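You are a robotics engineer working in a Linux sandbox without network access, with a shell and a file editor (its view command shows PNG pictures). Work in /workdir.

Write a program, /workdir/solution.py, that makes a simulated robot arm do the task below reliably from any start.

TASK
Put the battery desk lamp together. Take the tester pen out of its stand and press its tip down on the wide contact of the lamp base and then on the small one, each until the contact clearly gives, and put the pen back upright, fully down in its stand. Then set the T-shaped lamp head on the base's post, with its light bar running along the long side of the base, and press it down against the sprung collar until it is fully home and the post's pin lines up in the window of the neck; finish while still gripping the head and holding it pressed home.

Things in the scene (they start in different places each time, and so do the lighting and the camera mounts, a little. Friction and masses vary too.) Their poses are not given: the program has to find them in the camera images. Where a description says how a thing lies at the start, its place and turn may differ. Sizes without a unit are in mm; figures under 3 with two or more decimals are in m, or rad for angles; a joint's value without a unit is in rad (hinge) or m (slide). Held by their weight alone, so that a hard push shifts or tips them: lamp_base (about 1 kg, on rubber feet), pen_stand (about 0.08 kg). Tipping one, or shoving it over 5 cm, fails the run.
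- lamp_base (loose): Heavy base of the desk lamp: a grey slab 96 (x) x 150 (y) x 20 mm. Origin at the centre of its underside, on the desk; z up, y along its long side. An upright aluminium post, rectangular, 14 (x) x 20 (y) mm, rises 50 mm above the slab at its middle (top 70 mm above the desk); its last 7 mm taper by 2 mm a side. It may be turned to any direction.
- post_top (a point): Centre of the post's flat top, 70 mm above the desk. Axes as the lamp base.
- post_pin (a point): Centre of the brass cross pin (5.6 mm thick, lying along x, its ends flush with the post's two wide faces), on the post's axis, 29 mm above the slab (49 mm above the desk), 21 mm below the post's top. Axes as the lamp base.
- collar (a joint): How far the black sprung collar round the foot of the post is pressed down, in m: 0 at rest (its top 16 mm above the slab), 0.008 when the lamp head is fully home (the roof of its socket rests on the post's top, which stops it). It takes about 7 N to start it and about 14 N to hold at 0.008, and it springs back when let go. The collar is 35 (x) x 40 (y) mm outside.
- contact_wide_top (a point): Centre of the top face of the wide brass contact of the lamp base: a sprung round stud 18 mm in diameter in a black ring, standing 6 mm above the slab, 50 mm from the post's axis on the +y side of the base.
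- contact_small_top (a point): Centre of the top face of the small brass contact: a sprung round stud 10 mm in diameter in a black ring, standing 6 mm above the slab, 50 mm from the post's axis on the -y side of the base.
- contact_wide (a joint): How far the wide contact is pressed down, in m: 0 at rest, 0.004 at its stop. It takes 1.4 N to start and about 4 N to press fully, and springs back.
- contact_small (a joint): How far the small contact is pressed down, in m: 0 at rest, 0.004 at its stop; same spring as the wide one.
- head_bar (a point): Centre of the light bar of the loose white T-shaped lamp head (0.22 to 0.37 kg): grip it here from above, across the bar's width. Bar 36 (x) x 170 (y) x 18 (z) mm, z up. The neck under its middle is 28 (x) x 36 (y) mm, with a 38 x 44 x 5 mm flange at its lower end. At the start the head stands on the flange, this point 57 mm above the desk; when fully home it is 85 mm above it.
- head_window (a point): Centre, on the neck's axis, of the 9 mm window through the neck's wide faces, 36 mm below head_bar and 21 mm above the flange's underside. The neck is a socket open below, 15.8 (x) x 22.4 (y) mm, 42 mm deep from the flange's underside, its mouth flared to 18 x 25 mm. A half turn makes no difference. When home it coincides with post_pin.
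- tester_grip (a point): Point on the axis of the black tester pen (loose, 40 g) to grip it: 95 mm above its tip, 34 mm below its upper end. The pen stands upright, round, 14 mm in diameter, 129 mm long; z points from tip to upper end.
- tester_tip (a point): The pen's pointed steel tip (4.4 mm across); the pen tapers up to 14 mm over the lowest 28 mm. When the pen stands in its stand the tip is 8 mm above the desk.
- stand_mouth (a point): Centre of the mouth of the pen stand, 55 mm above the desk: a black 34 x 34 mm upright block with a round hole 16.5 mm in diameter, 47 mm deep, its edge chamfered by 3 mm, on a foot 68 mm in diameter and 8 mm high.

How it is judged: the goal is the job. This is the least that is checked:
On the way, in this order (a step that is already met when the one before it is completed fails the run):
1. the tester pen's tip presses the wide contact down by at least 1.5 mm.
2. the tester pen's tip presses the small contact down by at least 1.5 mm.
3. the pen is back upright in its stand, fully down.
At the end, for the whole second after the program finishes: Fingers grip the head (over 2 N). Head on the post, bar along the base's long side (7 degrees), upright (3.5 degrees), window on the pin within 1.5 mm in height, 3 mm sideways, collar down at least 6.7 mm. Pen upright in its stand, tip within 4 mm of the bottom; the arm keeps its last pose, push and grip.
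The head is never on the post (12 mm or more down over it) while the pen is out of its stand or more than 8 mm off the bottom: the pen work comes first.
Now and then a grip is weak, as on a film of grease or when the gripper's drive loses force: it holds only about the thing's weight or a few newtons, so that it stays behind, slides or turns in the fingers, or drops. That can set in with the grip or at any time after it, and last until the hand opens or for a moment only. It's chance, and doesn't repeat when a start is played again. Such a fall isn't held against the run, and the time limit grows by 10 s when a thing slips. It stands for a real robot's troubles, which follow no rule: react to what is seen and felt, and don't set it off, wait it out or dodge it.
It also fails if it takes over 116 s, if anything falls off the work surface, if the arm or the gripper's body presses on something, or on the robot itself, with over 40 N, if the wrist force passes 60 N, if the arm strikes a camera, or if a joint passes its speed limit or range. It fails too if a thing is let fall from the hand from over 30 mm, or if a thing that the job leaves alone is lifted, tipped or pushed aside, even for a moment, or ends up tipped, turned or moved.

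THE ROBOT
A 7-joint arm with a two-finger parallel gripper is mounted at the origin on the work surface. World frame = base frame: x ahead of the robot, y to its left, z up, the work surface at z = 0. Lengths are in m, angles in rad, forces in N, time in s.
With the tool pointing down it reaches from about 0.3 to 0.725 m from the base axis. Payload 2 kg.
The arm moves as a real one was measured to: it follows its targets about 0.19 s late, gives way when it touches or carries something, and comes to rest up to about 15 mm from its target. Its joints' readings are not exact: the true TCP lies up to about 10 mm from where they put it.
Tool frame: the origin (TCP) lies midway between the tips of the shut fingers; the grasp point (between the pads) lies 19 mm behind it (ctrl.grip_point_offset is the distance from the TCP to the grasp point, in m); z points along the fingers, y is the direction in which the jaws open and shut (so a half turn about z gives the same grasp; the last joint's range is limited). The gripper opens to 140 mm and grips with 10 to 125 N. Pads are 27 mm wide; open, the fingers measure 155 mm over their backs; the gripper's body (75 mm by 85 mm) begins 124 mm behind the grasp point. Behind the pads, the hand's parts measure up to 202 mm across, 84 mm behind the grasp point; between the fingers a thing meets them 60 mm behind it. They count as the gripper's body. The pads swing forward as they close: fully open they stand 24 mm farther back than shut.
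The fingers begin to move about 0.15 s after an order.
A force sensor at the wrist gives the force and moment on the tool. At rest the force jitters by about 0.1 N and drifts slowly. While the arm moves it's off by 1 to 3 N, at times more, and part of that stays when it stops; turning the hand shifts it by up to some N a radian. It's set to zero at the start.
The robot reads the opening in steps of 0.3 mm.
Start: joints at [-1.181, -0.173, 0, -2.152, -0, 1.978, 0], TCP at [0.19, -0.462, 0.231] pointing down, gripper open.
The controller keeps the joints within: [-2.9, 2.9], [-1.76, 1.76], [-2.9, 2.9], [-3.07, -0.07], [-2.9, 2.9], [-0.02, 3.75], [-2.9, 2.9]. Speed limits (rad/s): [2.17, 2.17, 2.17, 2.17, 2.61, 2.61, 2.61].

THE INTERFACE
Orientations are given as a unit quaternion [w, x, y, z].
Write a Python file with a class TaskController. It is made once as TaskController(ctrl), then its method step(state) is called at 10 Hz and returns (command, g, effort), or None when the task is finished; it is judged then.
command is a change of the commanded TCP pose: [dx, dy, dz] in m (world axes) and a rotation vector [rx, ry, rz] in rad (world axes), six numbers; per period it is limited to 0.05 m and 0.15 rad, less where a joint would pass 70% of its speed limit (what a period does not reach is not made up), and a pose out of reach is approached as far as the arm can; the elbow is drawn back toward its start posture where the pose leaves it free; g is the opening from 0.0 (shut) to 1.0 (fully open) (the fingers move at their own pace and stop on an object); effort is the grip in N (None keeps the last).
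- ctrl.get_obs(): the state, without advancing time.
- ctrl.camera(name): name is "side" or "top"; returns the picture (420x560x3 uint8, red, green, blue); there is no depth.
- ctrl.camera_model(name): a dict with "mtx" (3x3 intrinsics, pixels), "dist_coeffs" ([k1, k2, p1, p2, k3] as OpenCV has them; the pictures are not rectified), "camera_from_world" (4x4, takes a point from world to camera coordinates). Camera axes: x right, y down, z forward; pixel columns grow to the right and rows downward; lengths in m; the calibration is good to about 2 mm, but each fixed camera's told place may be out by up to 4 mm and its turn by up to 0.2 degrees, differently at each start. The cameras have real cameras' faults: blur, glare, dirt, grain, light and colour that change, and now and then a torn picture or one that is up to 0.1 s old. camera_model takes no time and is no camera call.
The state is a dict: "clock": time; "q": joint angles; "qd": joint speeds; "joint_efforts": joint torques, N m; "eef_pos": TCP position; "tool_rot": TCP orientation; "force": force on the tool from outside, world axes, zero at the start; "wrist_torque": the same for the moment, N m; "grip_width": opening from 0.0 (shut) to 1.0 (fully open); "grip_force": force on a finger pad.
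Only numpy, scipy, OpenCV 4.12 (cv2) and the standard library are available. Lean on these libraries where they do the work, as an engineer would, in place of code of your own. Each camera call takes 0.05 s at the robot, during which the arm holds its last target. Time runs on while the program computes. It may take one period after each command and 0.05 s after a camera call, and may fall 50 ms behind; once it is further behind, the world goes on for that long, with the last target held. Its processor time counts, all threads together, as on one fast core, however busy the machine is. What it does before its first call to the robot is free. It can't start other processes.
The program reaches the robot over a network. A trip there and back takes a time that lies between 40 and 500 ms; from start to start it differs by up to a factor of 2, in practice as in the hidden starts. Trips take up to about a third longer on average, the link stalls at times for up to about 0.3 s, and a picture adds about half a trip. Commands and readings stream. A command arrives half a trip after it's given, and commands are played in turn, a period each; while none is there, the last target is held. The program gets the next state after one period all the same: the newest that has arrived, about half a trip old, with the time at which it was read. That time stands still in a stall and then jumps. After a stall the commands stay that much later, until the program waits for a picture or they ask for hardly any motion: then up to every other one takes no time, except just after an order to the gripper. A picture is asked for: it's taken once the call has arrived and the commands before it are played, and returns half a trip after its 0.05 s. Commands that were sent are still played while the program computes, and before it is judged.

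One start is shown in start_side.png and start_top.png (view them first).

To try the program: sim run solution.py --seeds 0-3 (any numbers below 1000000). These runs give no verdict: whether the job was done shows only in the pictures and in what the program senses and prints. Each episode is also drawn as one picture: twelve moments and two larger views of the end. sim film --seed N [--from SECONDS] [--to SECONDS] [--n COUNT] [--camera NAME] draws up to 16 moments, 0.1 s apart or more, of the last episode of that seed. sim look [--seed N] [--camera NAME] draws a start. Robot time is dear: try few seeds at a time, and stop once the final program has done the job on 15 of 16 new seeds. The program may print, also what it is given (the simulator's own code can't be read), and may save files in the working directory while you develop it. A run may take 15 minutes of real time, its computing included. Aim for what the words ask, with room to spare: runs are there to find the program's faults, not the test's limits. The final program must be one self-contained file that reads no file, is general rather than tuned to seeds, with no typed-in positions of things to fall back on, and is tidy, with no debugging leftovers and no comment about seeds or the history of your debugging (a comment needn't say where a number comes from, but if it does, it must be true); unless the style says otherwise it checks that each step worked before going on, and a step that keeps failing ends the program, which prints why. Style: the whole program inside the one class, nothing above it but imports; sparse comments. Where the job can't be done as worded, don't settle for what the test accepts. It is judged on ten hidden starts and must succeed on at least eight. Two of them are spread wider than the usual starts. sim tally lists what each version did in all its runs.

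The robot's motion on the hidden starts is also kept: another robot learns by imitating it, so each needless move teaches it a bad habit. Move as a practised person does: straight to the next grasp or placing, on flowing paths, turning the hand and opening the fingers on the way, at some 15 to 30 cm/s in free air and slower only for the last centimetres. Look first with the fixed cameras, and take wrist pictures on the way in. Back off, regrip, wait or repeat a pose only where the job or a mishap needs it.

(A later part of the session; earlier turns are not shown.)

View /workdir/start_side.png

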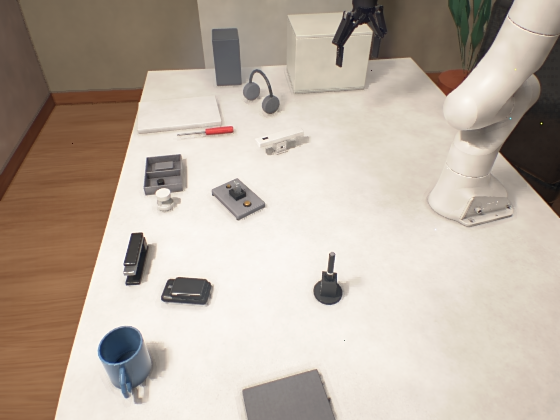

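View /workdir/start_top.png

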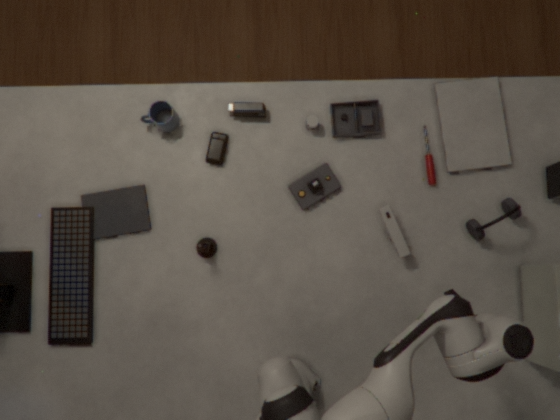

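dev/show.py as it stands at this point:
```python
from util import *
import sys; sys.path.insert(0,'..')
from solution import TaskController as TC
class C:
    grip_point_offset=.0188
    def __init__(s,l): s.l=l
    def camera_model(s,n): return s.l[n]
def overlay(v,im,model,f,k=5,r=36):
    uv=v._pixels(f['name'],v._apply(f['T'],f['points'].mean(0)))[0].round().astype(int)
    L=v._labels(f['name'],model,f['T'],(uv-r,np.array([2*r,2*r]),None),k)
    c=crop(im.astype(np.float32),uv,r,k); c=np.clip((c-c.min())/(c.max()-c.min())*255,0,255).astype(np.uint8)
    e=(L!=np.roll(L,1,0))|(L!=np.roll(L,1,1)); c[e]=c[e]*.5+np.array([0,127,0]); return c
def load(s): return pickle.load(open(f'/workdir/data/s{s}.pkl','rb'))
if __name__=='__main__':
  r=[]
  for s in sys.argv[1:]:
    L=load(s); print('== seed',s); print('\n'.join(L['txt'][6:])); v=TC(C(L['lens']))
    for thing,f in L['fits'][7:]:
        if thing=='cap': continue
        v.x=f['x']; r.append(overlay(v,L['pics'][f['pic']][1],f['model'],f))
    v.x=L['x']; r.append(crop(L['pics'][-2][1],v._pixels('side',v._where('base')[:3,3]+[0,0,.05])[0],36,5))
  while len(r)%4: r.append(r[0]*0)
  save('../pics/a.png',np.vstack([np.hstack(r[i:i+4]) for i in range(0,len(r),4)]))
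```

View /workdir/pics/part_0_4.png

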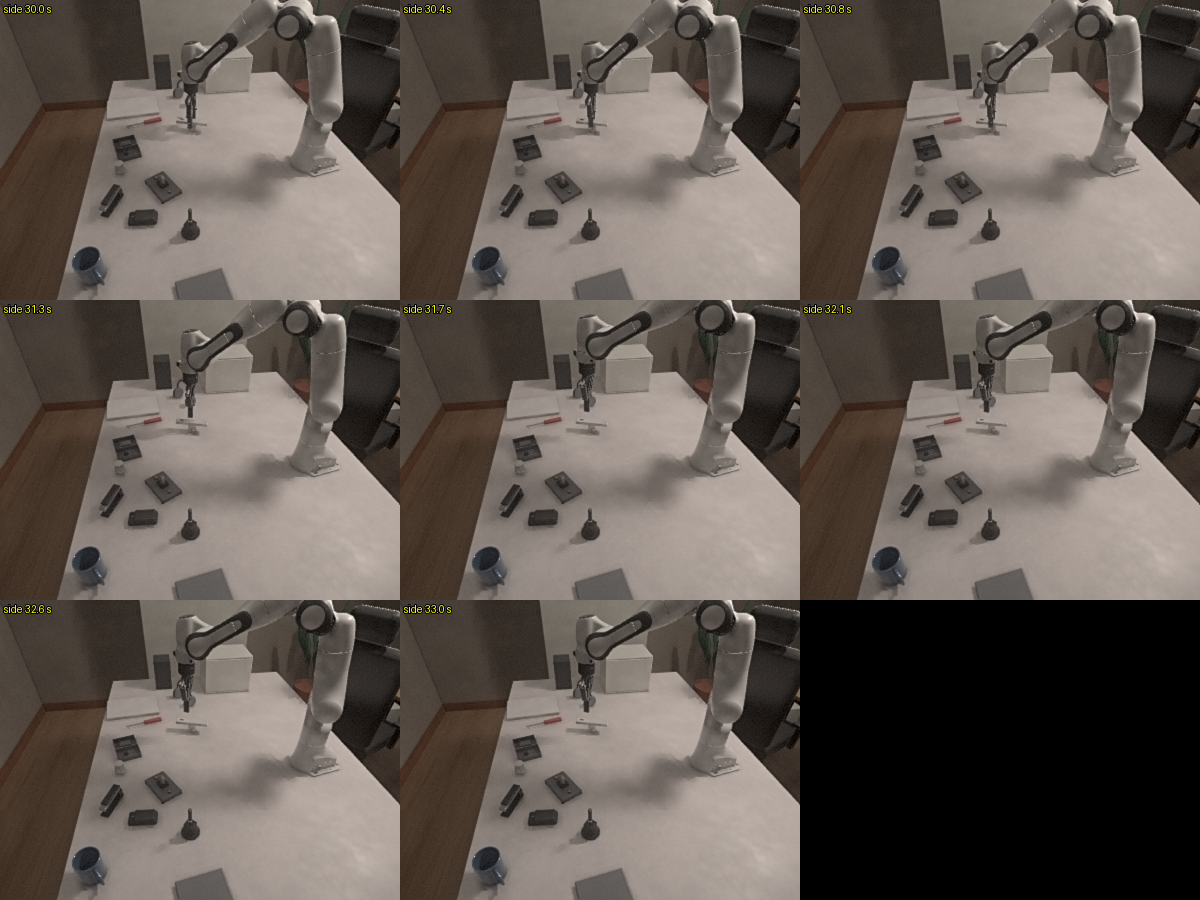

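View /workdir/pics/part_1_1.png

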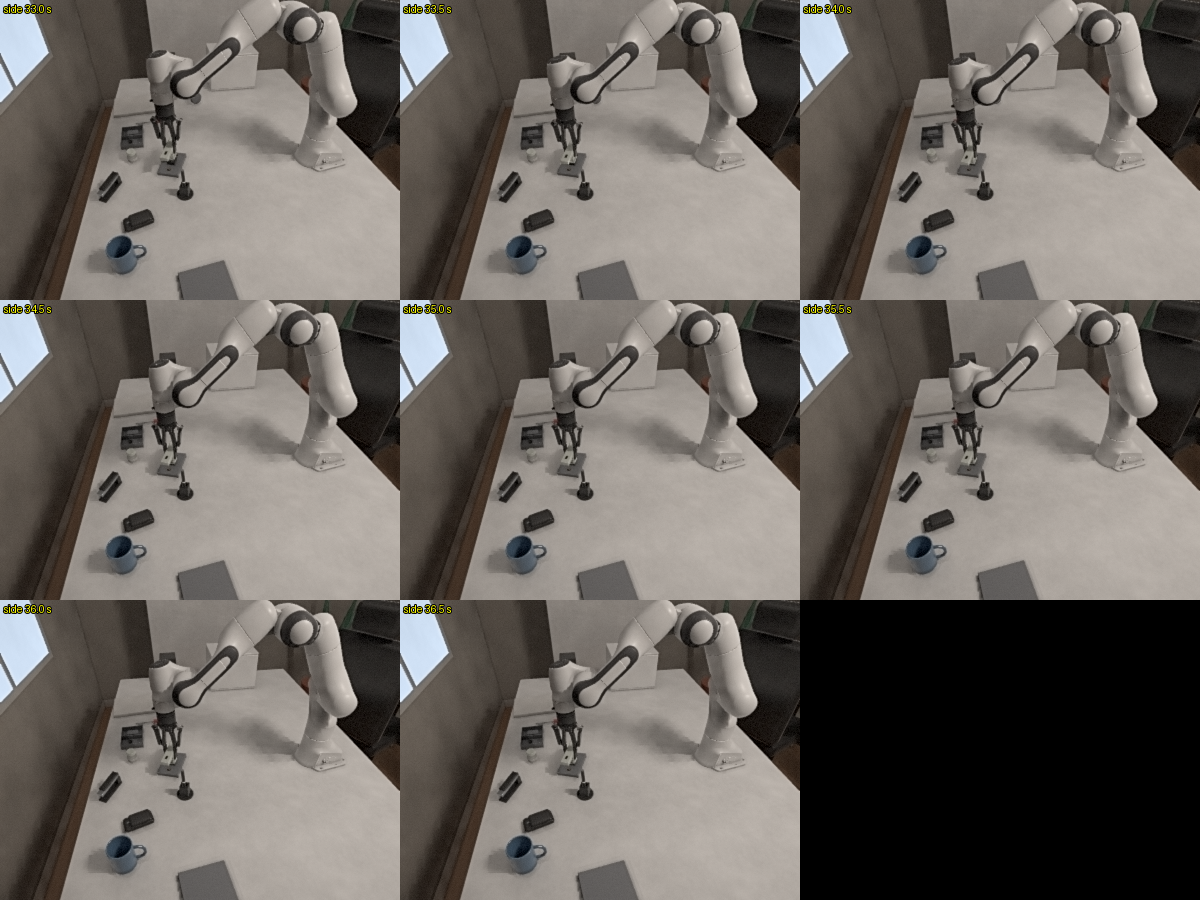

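```bash
cd /workdir/dev; cat > fr.py <<'E'
from show import *
np.set_printoptions(precision=2,suppress=True,linewidth=200)
Kq=np.diag([40,30,50,25,35,25,10.]);Kx=np.diag([400,400,400,15,15,15.]);Dq=np.diag([4,6,5,5,3,2,1.]);Dx=np.diag([37,37,37,2,2,2.])
seeds=[int(a) for a in sys.argv[1:]]
data=[]
for s in seeds:
    L=load(s); v=TC(C(L['lens'])); S=L['steps']; t=np.array([x[0]['clock'] for x in S]); rows=[]
    for i in range(8,len(S)-2):
        if np.abs(np.diff(t[i-7:i+2])-.1).max()>.03: continue
        v.state=S[i][0]; T,J=v._kinematics()
        if S[i][3]=='head' or abs(v.state['force'][2])>1.6: continue
        e=np.array([v._between(T,S[i-d][1]) for d in range(0,7)])
        qd=v.state['qd']; qdd=(S[i+1][0]['qd']-S[i-1][0]['qd'])/.2
        rows.append((e,J,qd,qdd,T))
    data.append(rows)
def design(rows,d):
    A=[];b=[]
    for e,J,qd,qdd,T in rows:
        if np.linalg.norm((J@qd)[:3])>.2: continue
        Cq=J@np.linalg.inv(Kq+J.T@Kx@J); k=int(d); ee=e[k]*(1-d+k)+e[k+1]*(d-k)
        w=np.array([1,1,1,.2,.2,.2])[:,None]*(np.abs(qd[[1,3]]).max()>.015)
        A.append(w*np.c_[Cq*np.tanh(qd/.006),Cq*qd,Cq*qdd,Cq@J.T@Dx@J@qd,Cq]); b.append(w[:,0]*ee)
    return np.vstack(A),np.concatenate(b)
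ds=[]
for rows in data:
    best=min((np.linalg.lstsq(*design(rows,d),rcond=None)[1][0],d) for d in np.arange(1,5.5,.25)); ds.append(best[1])
print(ds)
AB=[design(r,d) for r,d in zip(data,ds)]
for A,b in AB+[(np.vstack([a for a,_ in AB]),np.concatenate([b for _,b in AB]))]:
    x=np.linalg.lstsq(A,b,rcond=None)[0]; r=(A@x-b).reshape(-1,6); r=r[np.abs(r).sum(1)>0]
    print('f',x[:7],'d',x[7:14],'m',x[14:21],x[21].round(2),'c',x[22:],'rms',r.std(0)*1e3)
E
python3 fr.py 0 1 2 3 4
```

```text
[np.float64(5.25), np.float64(4.25), np.float64(3.75), np.float64(4.25), np.float64(4.75)]
f [0.87 0.71 1.99 1.03 1.08 0.42 0.35] d [ 2.75  9.52 -8.28  2.53 -0.14  5.87  0.49] m [ 3.14  1.47  0.98  1.37 -0.23  0.25 -0.02] 0.55 c [-0.83 -1.54  1.15  1.66 -0.1   0.74  0.04] rms [2.4  5.44 6.23 1.92 1.35 1.78]
f [0.09 0.71 2.58 0.62 1.18 0.72 0.39] d [ 4.2  10.17 -8.31  7.77  0.23  2.45  1.02] m [ 2.58  1.17  0.32  0.41 -0.13 -0.17 -0.04] -0.0 c [-0.1  -1.37  1.13  1.25 -0.35  0.49  0.06] rms [1.53 2.3  1.91 2.05 1.2  1.11]
f [-0.12  0.73  1.05  0.47  1.19  0.84  0.34] d [7.49 9.36 5.59 9.51 0.3  2.06 1.12] m [ 2.67  1.6  -1.2   0.65  0.47 -0.18  0.05] 0.24 c [-1.15 -1.19  2.24  1.2  -0.23  0.44  0.11] rms [1.71 2.11 2.01 1.67 1.4  1.42]
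f [0.32 0.59 1.04 0.6  0.98 0.72 0.32] d [5.56 9.69 4.75 8.16 0.27 2.28 1.3 ] m [ 3.2   1.54  0.66  0.79 -0.73 -0.29  0.  ] 0.16 c [ 2.33 -1.24 -1.81  1.23  0.7   0.47 -0.11] rms [1.81 2.4  2.03 1.92 0.94 1.35]
f [0.61 0.5  2.99 0.43 1.03 0.99 0.33] d [  1.61  10.88 -22.02   6.96   2.72   1.44   1.29] m [ 2.18  0.57  2.45  0.53 -0.84  0.12 -0.05] 0.3 c [-0.05 -1.35  1.24  1.25 -0.23  0.36  0.11] rms [1.65 2.5  2.56 2.2  0.93 1.56]
f [0.4  0.68 1.85 0.67 1.11 0.68 0.34] d [ 4.97  9.89 -4.06  7.13  0.65  3.15  1.05] m [ 2.72  1.4   0.49  0.72 -0.15 -0.09 -0.02] 0.23 c [ 0.4  -1.35  0.16  1.32  0.04  0.51  0.02] rms [1.93 3.8  3.95 2.06 1.18 1.52]
```

```bash
cd /workdir/dev; cat > fr2.py <<'E'
from show import *
np.set_printoptions(precision=1,suppress=True,linewidth=220)
for s in sys.argv[1:]:
    L=load(s); v=TC(C(L['lens'])); S=L['steps']; print('seed',s); segs=[]; last=None
    for i in range(8,len(S)):
        v.state=S[i][0]; T,J=v._kinematics(); w=J@v.state['qd']; c=S[i-5][1]; e=v._between(T,c)
        dc=S[i-3][1][:3,3]-S[i-7][1][:3,3]
        r=T[:2,3]/np.linalg.norm(T[:2,3]); tn=np.array([-r[1],r[0]])
        k=None
        if np.linalg.norm(dc[:2])<.006 and abs(w[2])>.006: k='up' if w[2]>0 else ('down' if w[2]<-.04 else 'creep')
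        if k and k!=last: segs.append([k,S[i][3],np.linalg.norm(T[:2,3]),[]])
        if k: segs[-1][3].append([e[:2]@r,e[:2]@tn,e[3:5]@r,e[3:5]@tn,e[5]])
        last=k
    for k,h,r,e in segs:
        if len(e)>=2: print('  %-5s %-4s r%.2f n%2d'%(k,h,r,len(e)),'first',np.array(e[0])*1e3,'last',np.array(e[-1])*1e3)
E
python3 fr2.py 1 2 3 4
```

```text
seed 1
  down  None r0.61 n 5 first [  7.   -0.   -8.6 -13.1 -11.4] last [  4.2  -0.3 -12.7 -15.3  -9.9]
  creep None r0.62 n 2 first [  4.2  -0.6 -13.1 -15.6 -10.2] last [  4.2  -0.7 -12.8 -16.3 -10.7]
  up    pen  r0.62 n 4 first [  1.2   3.    6.9 -11.8  -7. ] last [-3.   4.1  9.7  1.8  4.8]
  down  pen  r0.63 n 5 first [  7.4   5.   17.2 -12.1  12.2] last [  4.4   5.3  19.4 -15.6  11.3]
  creep pen  r0.63 n 2 first [  4.3   5.   18.4 -16.5  11.2] last [  4.    4.9  18.8 -16.7  10.9]
  creep pen  r0.63 n 6 first [ -0.1   4.7  20.5 -16.9  10.6] last [ -1.3   4.8  20.7 -14.2  10.8]
  up    pen  r0.63 n 2 first [-3.8  4.8 19.9 -5.1 11.1] last [-4.9  4.5 19.6  0.6 10.8]
  down  pen  r0.65 n 3 first [  9.9  -3.1 -20.4 -13.   -9.6] last [  7.6  -2.9 -21.2 -15.   -9.4]
  creep pen  r0.66 n 2 first [  6.5  -2.7 -19.9 -15.9  -9.3] last [  6.7  -2.8 -20.2 -16.6  -9.3]
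  creep pen  r0.66 n 3 first [  5.5  -3.3 -21.3 -15.1  -9.1] last [  4.   -3.2 -20.9 -14.5  -8.8]
  creep pen  r0.66 n 3 first [  3.5  -3.5 -20.6 -13.   -8.8] last [  2.8  -3.7 -21.3 -11.1  -8.7]
  up    pen  r0.66 n 2 first [  0.9  -4.1 -19.9  -7.5  -8.9] last [ -0.4  -3.8 -19.6  -2.8  -8.8]
  down  pen  r0.62 n 8 first [ -2.   -3.3 -19.7 -16.5  -9.2] last [  4.   -2.5 -19.2 -15.9  -8.1]
  creep pen  r0.61 n 5 first [  4.7  -2.5 -19.4 -17.   -7.9] last [  4.1  -2.2 -17.8 -15.7  -8.1]
  creep None r0.61 n 3 first [  3.6  -2.1 -16.  -13.7  -8.6] last [  4.   -1.7 -15.5 -15.2  -8.1]
  up    None r0.61 n 4 first [  3.4  -1.5 -14.6 -13.7  -8.2] last [ -3.   -0.9 -12.2   2.6  -7.7]
  creep None r0.61 n 2 first [  6.9   1.2   7.9 -10.6   9.7] last [ 7.9  0.9  8.1 -9.4 12. ]
  down  None r0.61 n 5 first [ 7.7  1.2  8.8 -8.7 12.3] last [  5.8   1.8  11.2 -13.2  10.2]
  up    None r0.61 n 2 first [  3.7   0.8   6.6 -11.8  13.6] last [ 2.3  1.8  5.4 -8.1 15. ]
  up    head r0.61 n 2 first [ 1.8  0.3 -2.9 -6.8 16.6] last [ 0.9 -1.2 -4.9 -4.3 14.7]
  creep head r0.64 n10 first [ 12.5  -3.1 -20.4 -24.   -8.7] last [  8.6  -2.8 -18.5 -26.2  -9. ]
  down  head r0.64 n 3 first [  8.6  -2.9 -18.4 -26.9  -9.2] last [  8.7  -2.9 -18.2 -27.9  -9.4]
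  creep head r0.64 n10 first [  9.   -2.6 -17.3 -27.2  -9.3] last [  7.7  -3.4 -16.1 -17.5  -9.6]
seed 2
  down  None r0.54 n 5 first [  5.2  -0.3 -11.3 -10.7  -7.2] last [  4.9  -0.7 -15.1 -15.2  -6.2]
  creep None r0.54 n 2 first [  4.4  -0.7 -14.5 -14.9  -6.3] last [  4.2  -1.  -15.1 -15.4  -6.6]
  up    pen  r0.55 n 4 first [  2.1   2.    1.4 -11.6  -7.7] last [-2.6  4.8  9.6 -0.6  7.6]
  creep pen  r0.68 n 2 first [ 2.5  3.9 16.3  6.4 11.4] last [ 3.9  4.6 15.1  1.5 11.9]
  down  pen  r0.68 n 5 first [ 3.6  4.8 19.3  4.4 12.2] last [  5.3   4.7  21.4 -13.2  11.2]
  creep pen  r0.68 n 8 first [  2.9   4.8  20.5 -14.8  12.2] last [  1.6   3.9  15.1 -12.   13.8]
  up    pen  r0.68 n 2 first [-0.6  2.8  8.6 -6.8 15.2] last [-2.   1.9  7.6 -0.3 14.2]
  down  pen  r0.62 n 5 first [ -0.9  -2.   -9.9 -14.4 -10.5] last [  3.2  -3.6 -19.5 -18.4  -9.3]
  creep pen  r0.61 n 3 first [  3.8  -3.1 -18.1 -17.9  -9. ] last [  4.   -2.1 -15.8 -15.9  -8.4]
  creep pen  r0.62 n 6 first [  7.6  -2.8 -19.2 -14.2  -8.8] last [  8.3  -2.8 -19.4 -14.7  -8.6]
  creep pen  r0.62 n 2 first [  7.8  -2.9 -20.  -12.6  -8.4] last [  7.6  -3.  -20.  -12.   -8.4]
  up    pen  r0.62 n 2 first [  5.7  -3.  -19.5  -6.4  -8.3] last [  2.3  -3.1 -19.4   0.   -8.6]
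  down  pen  r0.54 n 8 first [  3.3  -1.9 -15.7 -11.4  -8.1] last [  4.8  -1.8 -17.4 -16.9  -7.1]
  creep pen  r0.54 n 2 first [  4.5  -1.8 -17.5 -17.4  -7. ] last [  4.5  -1.5 -17.  -18.   -7. ]
  creep None r0.55 n 3 first [  3.4  -1.5 -14.3 -13.7  -7.3] last [  4.5  -1.2 -14.3 -16.4  -6.7]
  up    None r0.55 n 4 first [  3.   -0.9 -13.  -12.3  -6.9] last [-2.7  0.8 -7.   0.4 -6.1]
  down  None r0.56 n 6 first [  6.8   2.8   7.7 -11.7 -15.7] last [  4.9   3.7  12.9 -17.2 -15.3]
  down  head r0.64 n 2 first [  7.   -2.8 -13.8  -6.3  17.4] last [  8.4  -3.1 -15.3 -10.7  19.2]
  creep head r0.64 n 2 first [  9.5  -3.4 -16.3 -14.5  20.5] last [ 10.   -3.6 -16.7 -15.9  21. ]
  creep head r0.64 n10 first [ 10.6  -2.2 -11.7 -18.8  18.8] last [  8.9  -0.2  -4.8 -26.3  16.5]
  down  head r0.64 n 3 first [  8.9  -0.2  -4.5 -26.   16.3] last [  8.9  -0.2  -4.3 -26.2  16.1]
  creep head r0.64 n 5 first [  9.   -0.2  -3.1 -25.3  15.5] last [  8.5  -0.2  -2.  -18.7  14.9]
seed 3
  down  None r0.59 n 4 first [  5.7  -1.4 -15.8 -14.   -8.5] last [  4.8  -1.5 -18.1 -16.2  -7.1]
  creep None r0.59 n 2 first [  4.3  -1.7 -18.1 -16.1  -7.1] last [  4.   -1.9 -18.1 -16.1  -7.3]
  up    pen  r0.59 n 4 first [  2.5   2.1   4.3 -13.   -9.8] last [-2.5  4.3  9.   0.1  3.3]
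  down  pen  r0.56 n 3 first [  1.8   5.7  16.2 -16.2  11.8] last [  4.1   5.4  15.6 -17.   11.1]
  creep pen  r0.56 n 3 first [  4.5   4.7  13.5 -17.   10.9] last [  4.2   4.9  14.1 -16.2  10.2]
  creep pen  r0.56 n 4 first [  5.2   4.7  14.5 -14.8   8.6] last [  4.7   4.7  14.8 -13.9   7.7]
  creep pen  r0.56 n 2 first [  4.3   4.7  14.9 -12.2   7.4] last [  3.9   4.6  14.6 -11.6   7.1]
  down  pen  r0.60 n 5 first [  7.9   4.8  17.6 -10.4  11.9] last [  4.4   4.5  20.  -14.7  10.8]
  creep pen  r0.61 n 8 first [  4.1   4.4  19.3 -16.2  10.9] last [  2.3   5.   19.3 -12.6  10.9]
  up    pen  r0.61 n 2 first [ 0.5  5.1 17.8 -7.7 11.3] last [-0.7  4.7 17.4 -2.9 10.8]
  down  pen  r0.59 n 3 first [  4.1  -2.  -17.2 -13.4  -8.5] last [  4.5  -2.5 -18.6 -14.3  -8.3]
  down  None r0.59 n 4 first [  2.4  -2.5 -18.1  -6.9  -7.9] last [  5.2  -1.8 -18.4 -18.5  -7.5]
  up    None r0.59 n 4 first [  4.4  -1.9 -16.2 -17.4  -8.6] last [ -1.9  -0.6 -12.   -0.4  -7.8]
  down  None r0.62 n 6 first [  7.6   0.1  -0.5 -12.  -13.3] last [  4.5  -0.6  -3.4 -16.  -11. ]
  up    head r0.62 n 2 first [  0.5  -2.3  -9.5 -15.1  -8.6] last [ -0.9  -2.2  -8.5 -10.  -10.5]
  creep head r0.58 n 2 first [  6.8  -3.1 -14.8 -22.3  21. ] last [  7.5  -3.  -14.5 -25.6  21.5]
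  creep head r0.58 n 9 first [  5.5  -2.5 -12.3 -20.5  18.8] last [  7.5  -3.4  -8.2 -24.   15.9]
  down  head r0.58 n 3 first [  7.6  -3.4  -8.2 -23.9  16. ] last [  7.8  -3.3  -8.7 -24.3  16.3]
  creep head r0.58 n 5 first [  7.6  -3.3  -7.7 -24.1  15.8] last [  7.6  -3.3  -5.9 -18.3  14.8]
seed 4
  down  None r0.64 n 5 first [  6.9   5.6  13.  -11.8 -14.3] last [  3.8   5.1  10.  -15.2  -8.3]
  creep None r0.65 n 2 first [  3.9   4.9   9.8 -16.1  -7.3] last [  3.7   4.5   9.5 -16.3  -5.3]
  up    pen  r0.65 n 4 first [  1.8   3.4   9.6 -14.3  11.2] last [-2.   3.8  9.1 -0.8 12.1]
  creep pen  r0.69 n 2 first [ 5.   5.8 17.2 -2.1 13.8] last [ 5.6  6.3 18.1 -1.5 13.7]
  down  pen  r0.69 n 5 first [ 6.7  6.4 18.5 -5.9 13.4] last [  4.7   5.8  19.2 -15.5  11.9]
  creep pen  r0.69 n 8 first [  3.2   5.6  19.6 -16.2  11.1] last [  0.2   5.4  21.  -10.8   9.3]
  creep pen  r0.66 n 2 first [ -1.4  -2.5  -9.8 -16.  -13. ] last [ -2.8  -3.7 -16.  -17.1 -12. ]
  down  pen  r0.65 n 4 first [ -2.8  -4.1 -19.1 -16.8 -11. ] last [  2.2  -3.4 -19.9 -17.7  -9.6]
  creep pen  r0.65 n 2 first [  3.5  -3.3 -20.  -17.3  -9.2] last [  4.4  -3.  -19.8 -16.8  -8.6]
  creep pen  r0.65 n 5 first [  8.1  -2.8 -20.2 -14.7  -9. ] last [  8.9  -2.9 -20.9 -16.   -8.9]
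  creep pen  r0.65 n 3 first [  8.9  -2.7 -20.1 -14.1  -8.9] last [  8.7  -2.8 -20.1 -13.8  -8.8]
  down  pen  r0.65 n 7 first [  3.8  -1.7 -17.5 -14.8  -9.5] last [  3.9  -1.7 -16.8 -15.5  -9.7]
  creep pen  r0.65 n 5 first [  4.1  -1.6 -16.6 -16.4  -9.8] last [  4.3  -1.1 -14.2 -16.3 -10.1]
  creep None r0.65 n 3 first [  3.8  -0.8 -10.9 -14.1 -10.9] last [  4.4   0.   -9.9 -16.  -10. ]
  up    None r0.65 n 4 first [  4.2   0.2  -9.1 -15.8 -10.1] last [ -2.2   0.5  -7.    0.7 -10. ]
  down  None r0.60 n 5 first [ 5.5  0.3  4.7 -8.5 14.7] last [  3.5   1.2   6.7 -13.5  10.3]
```

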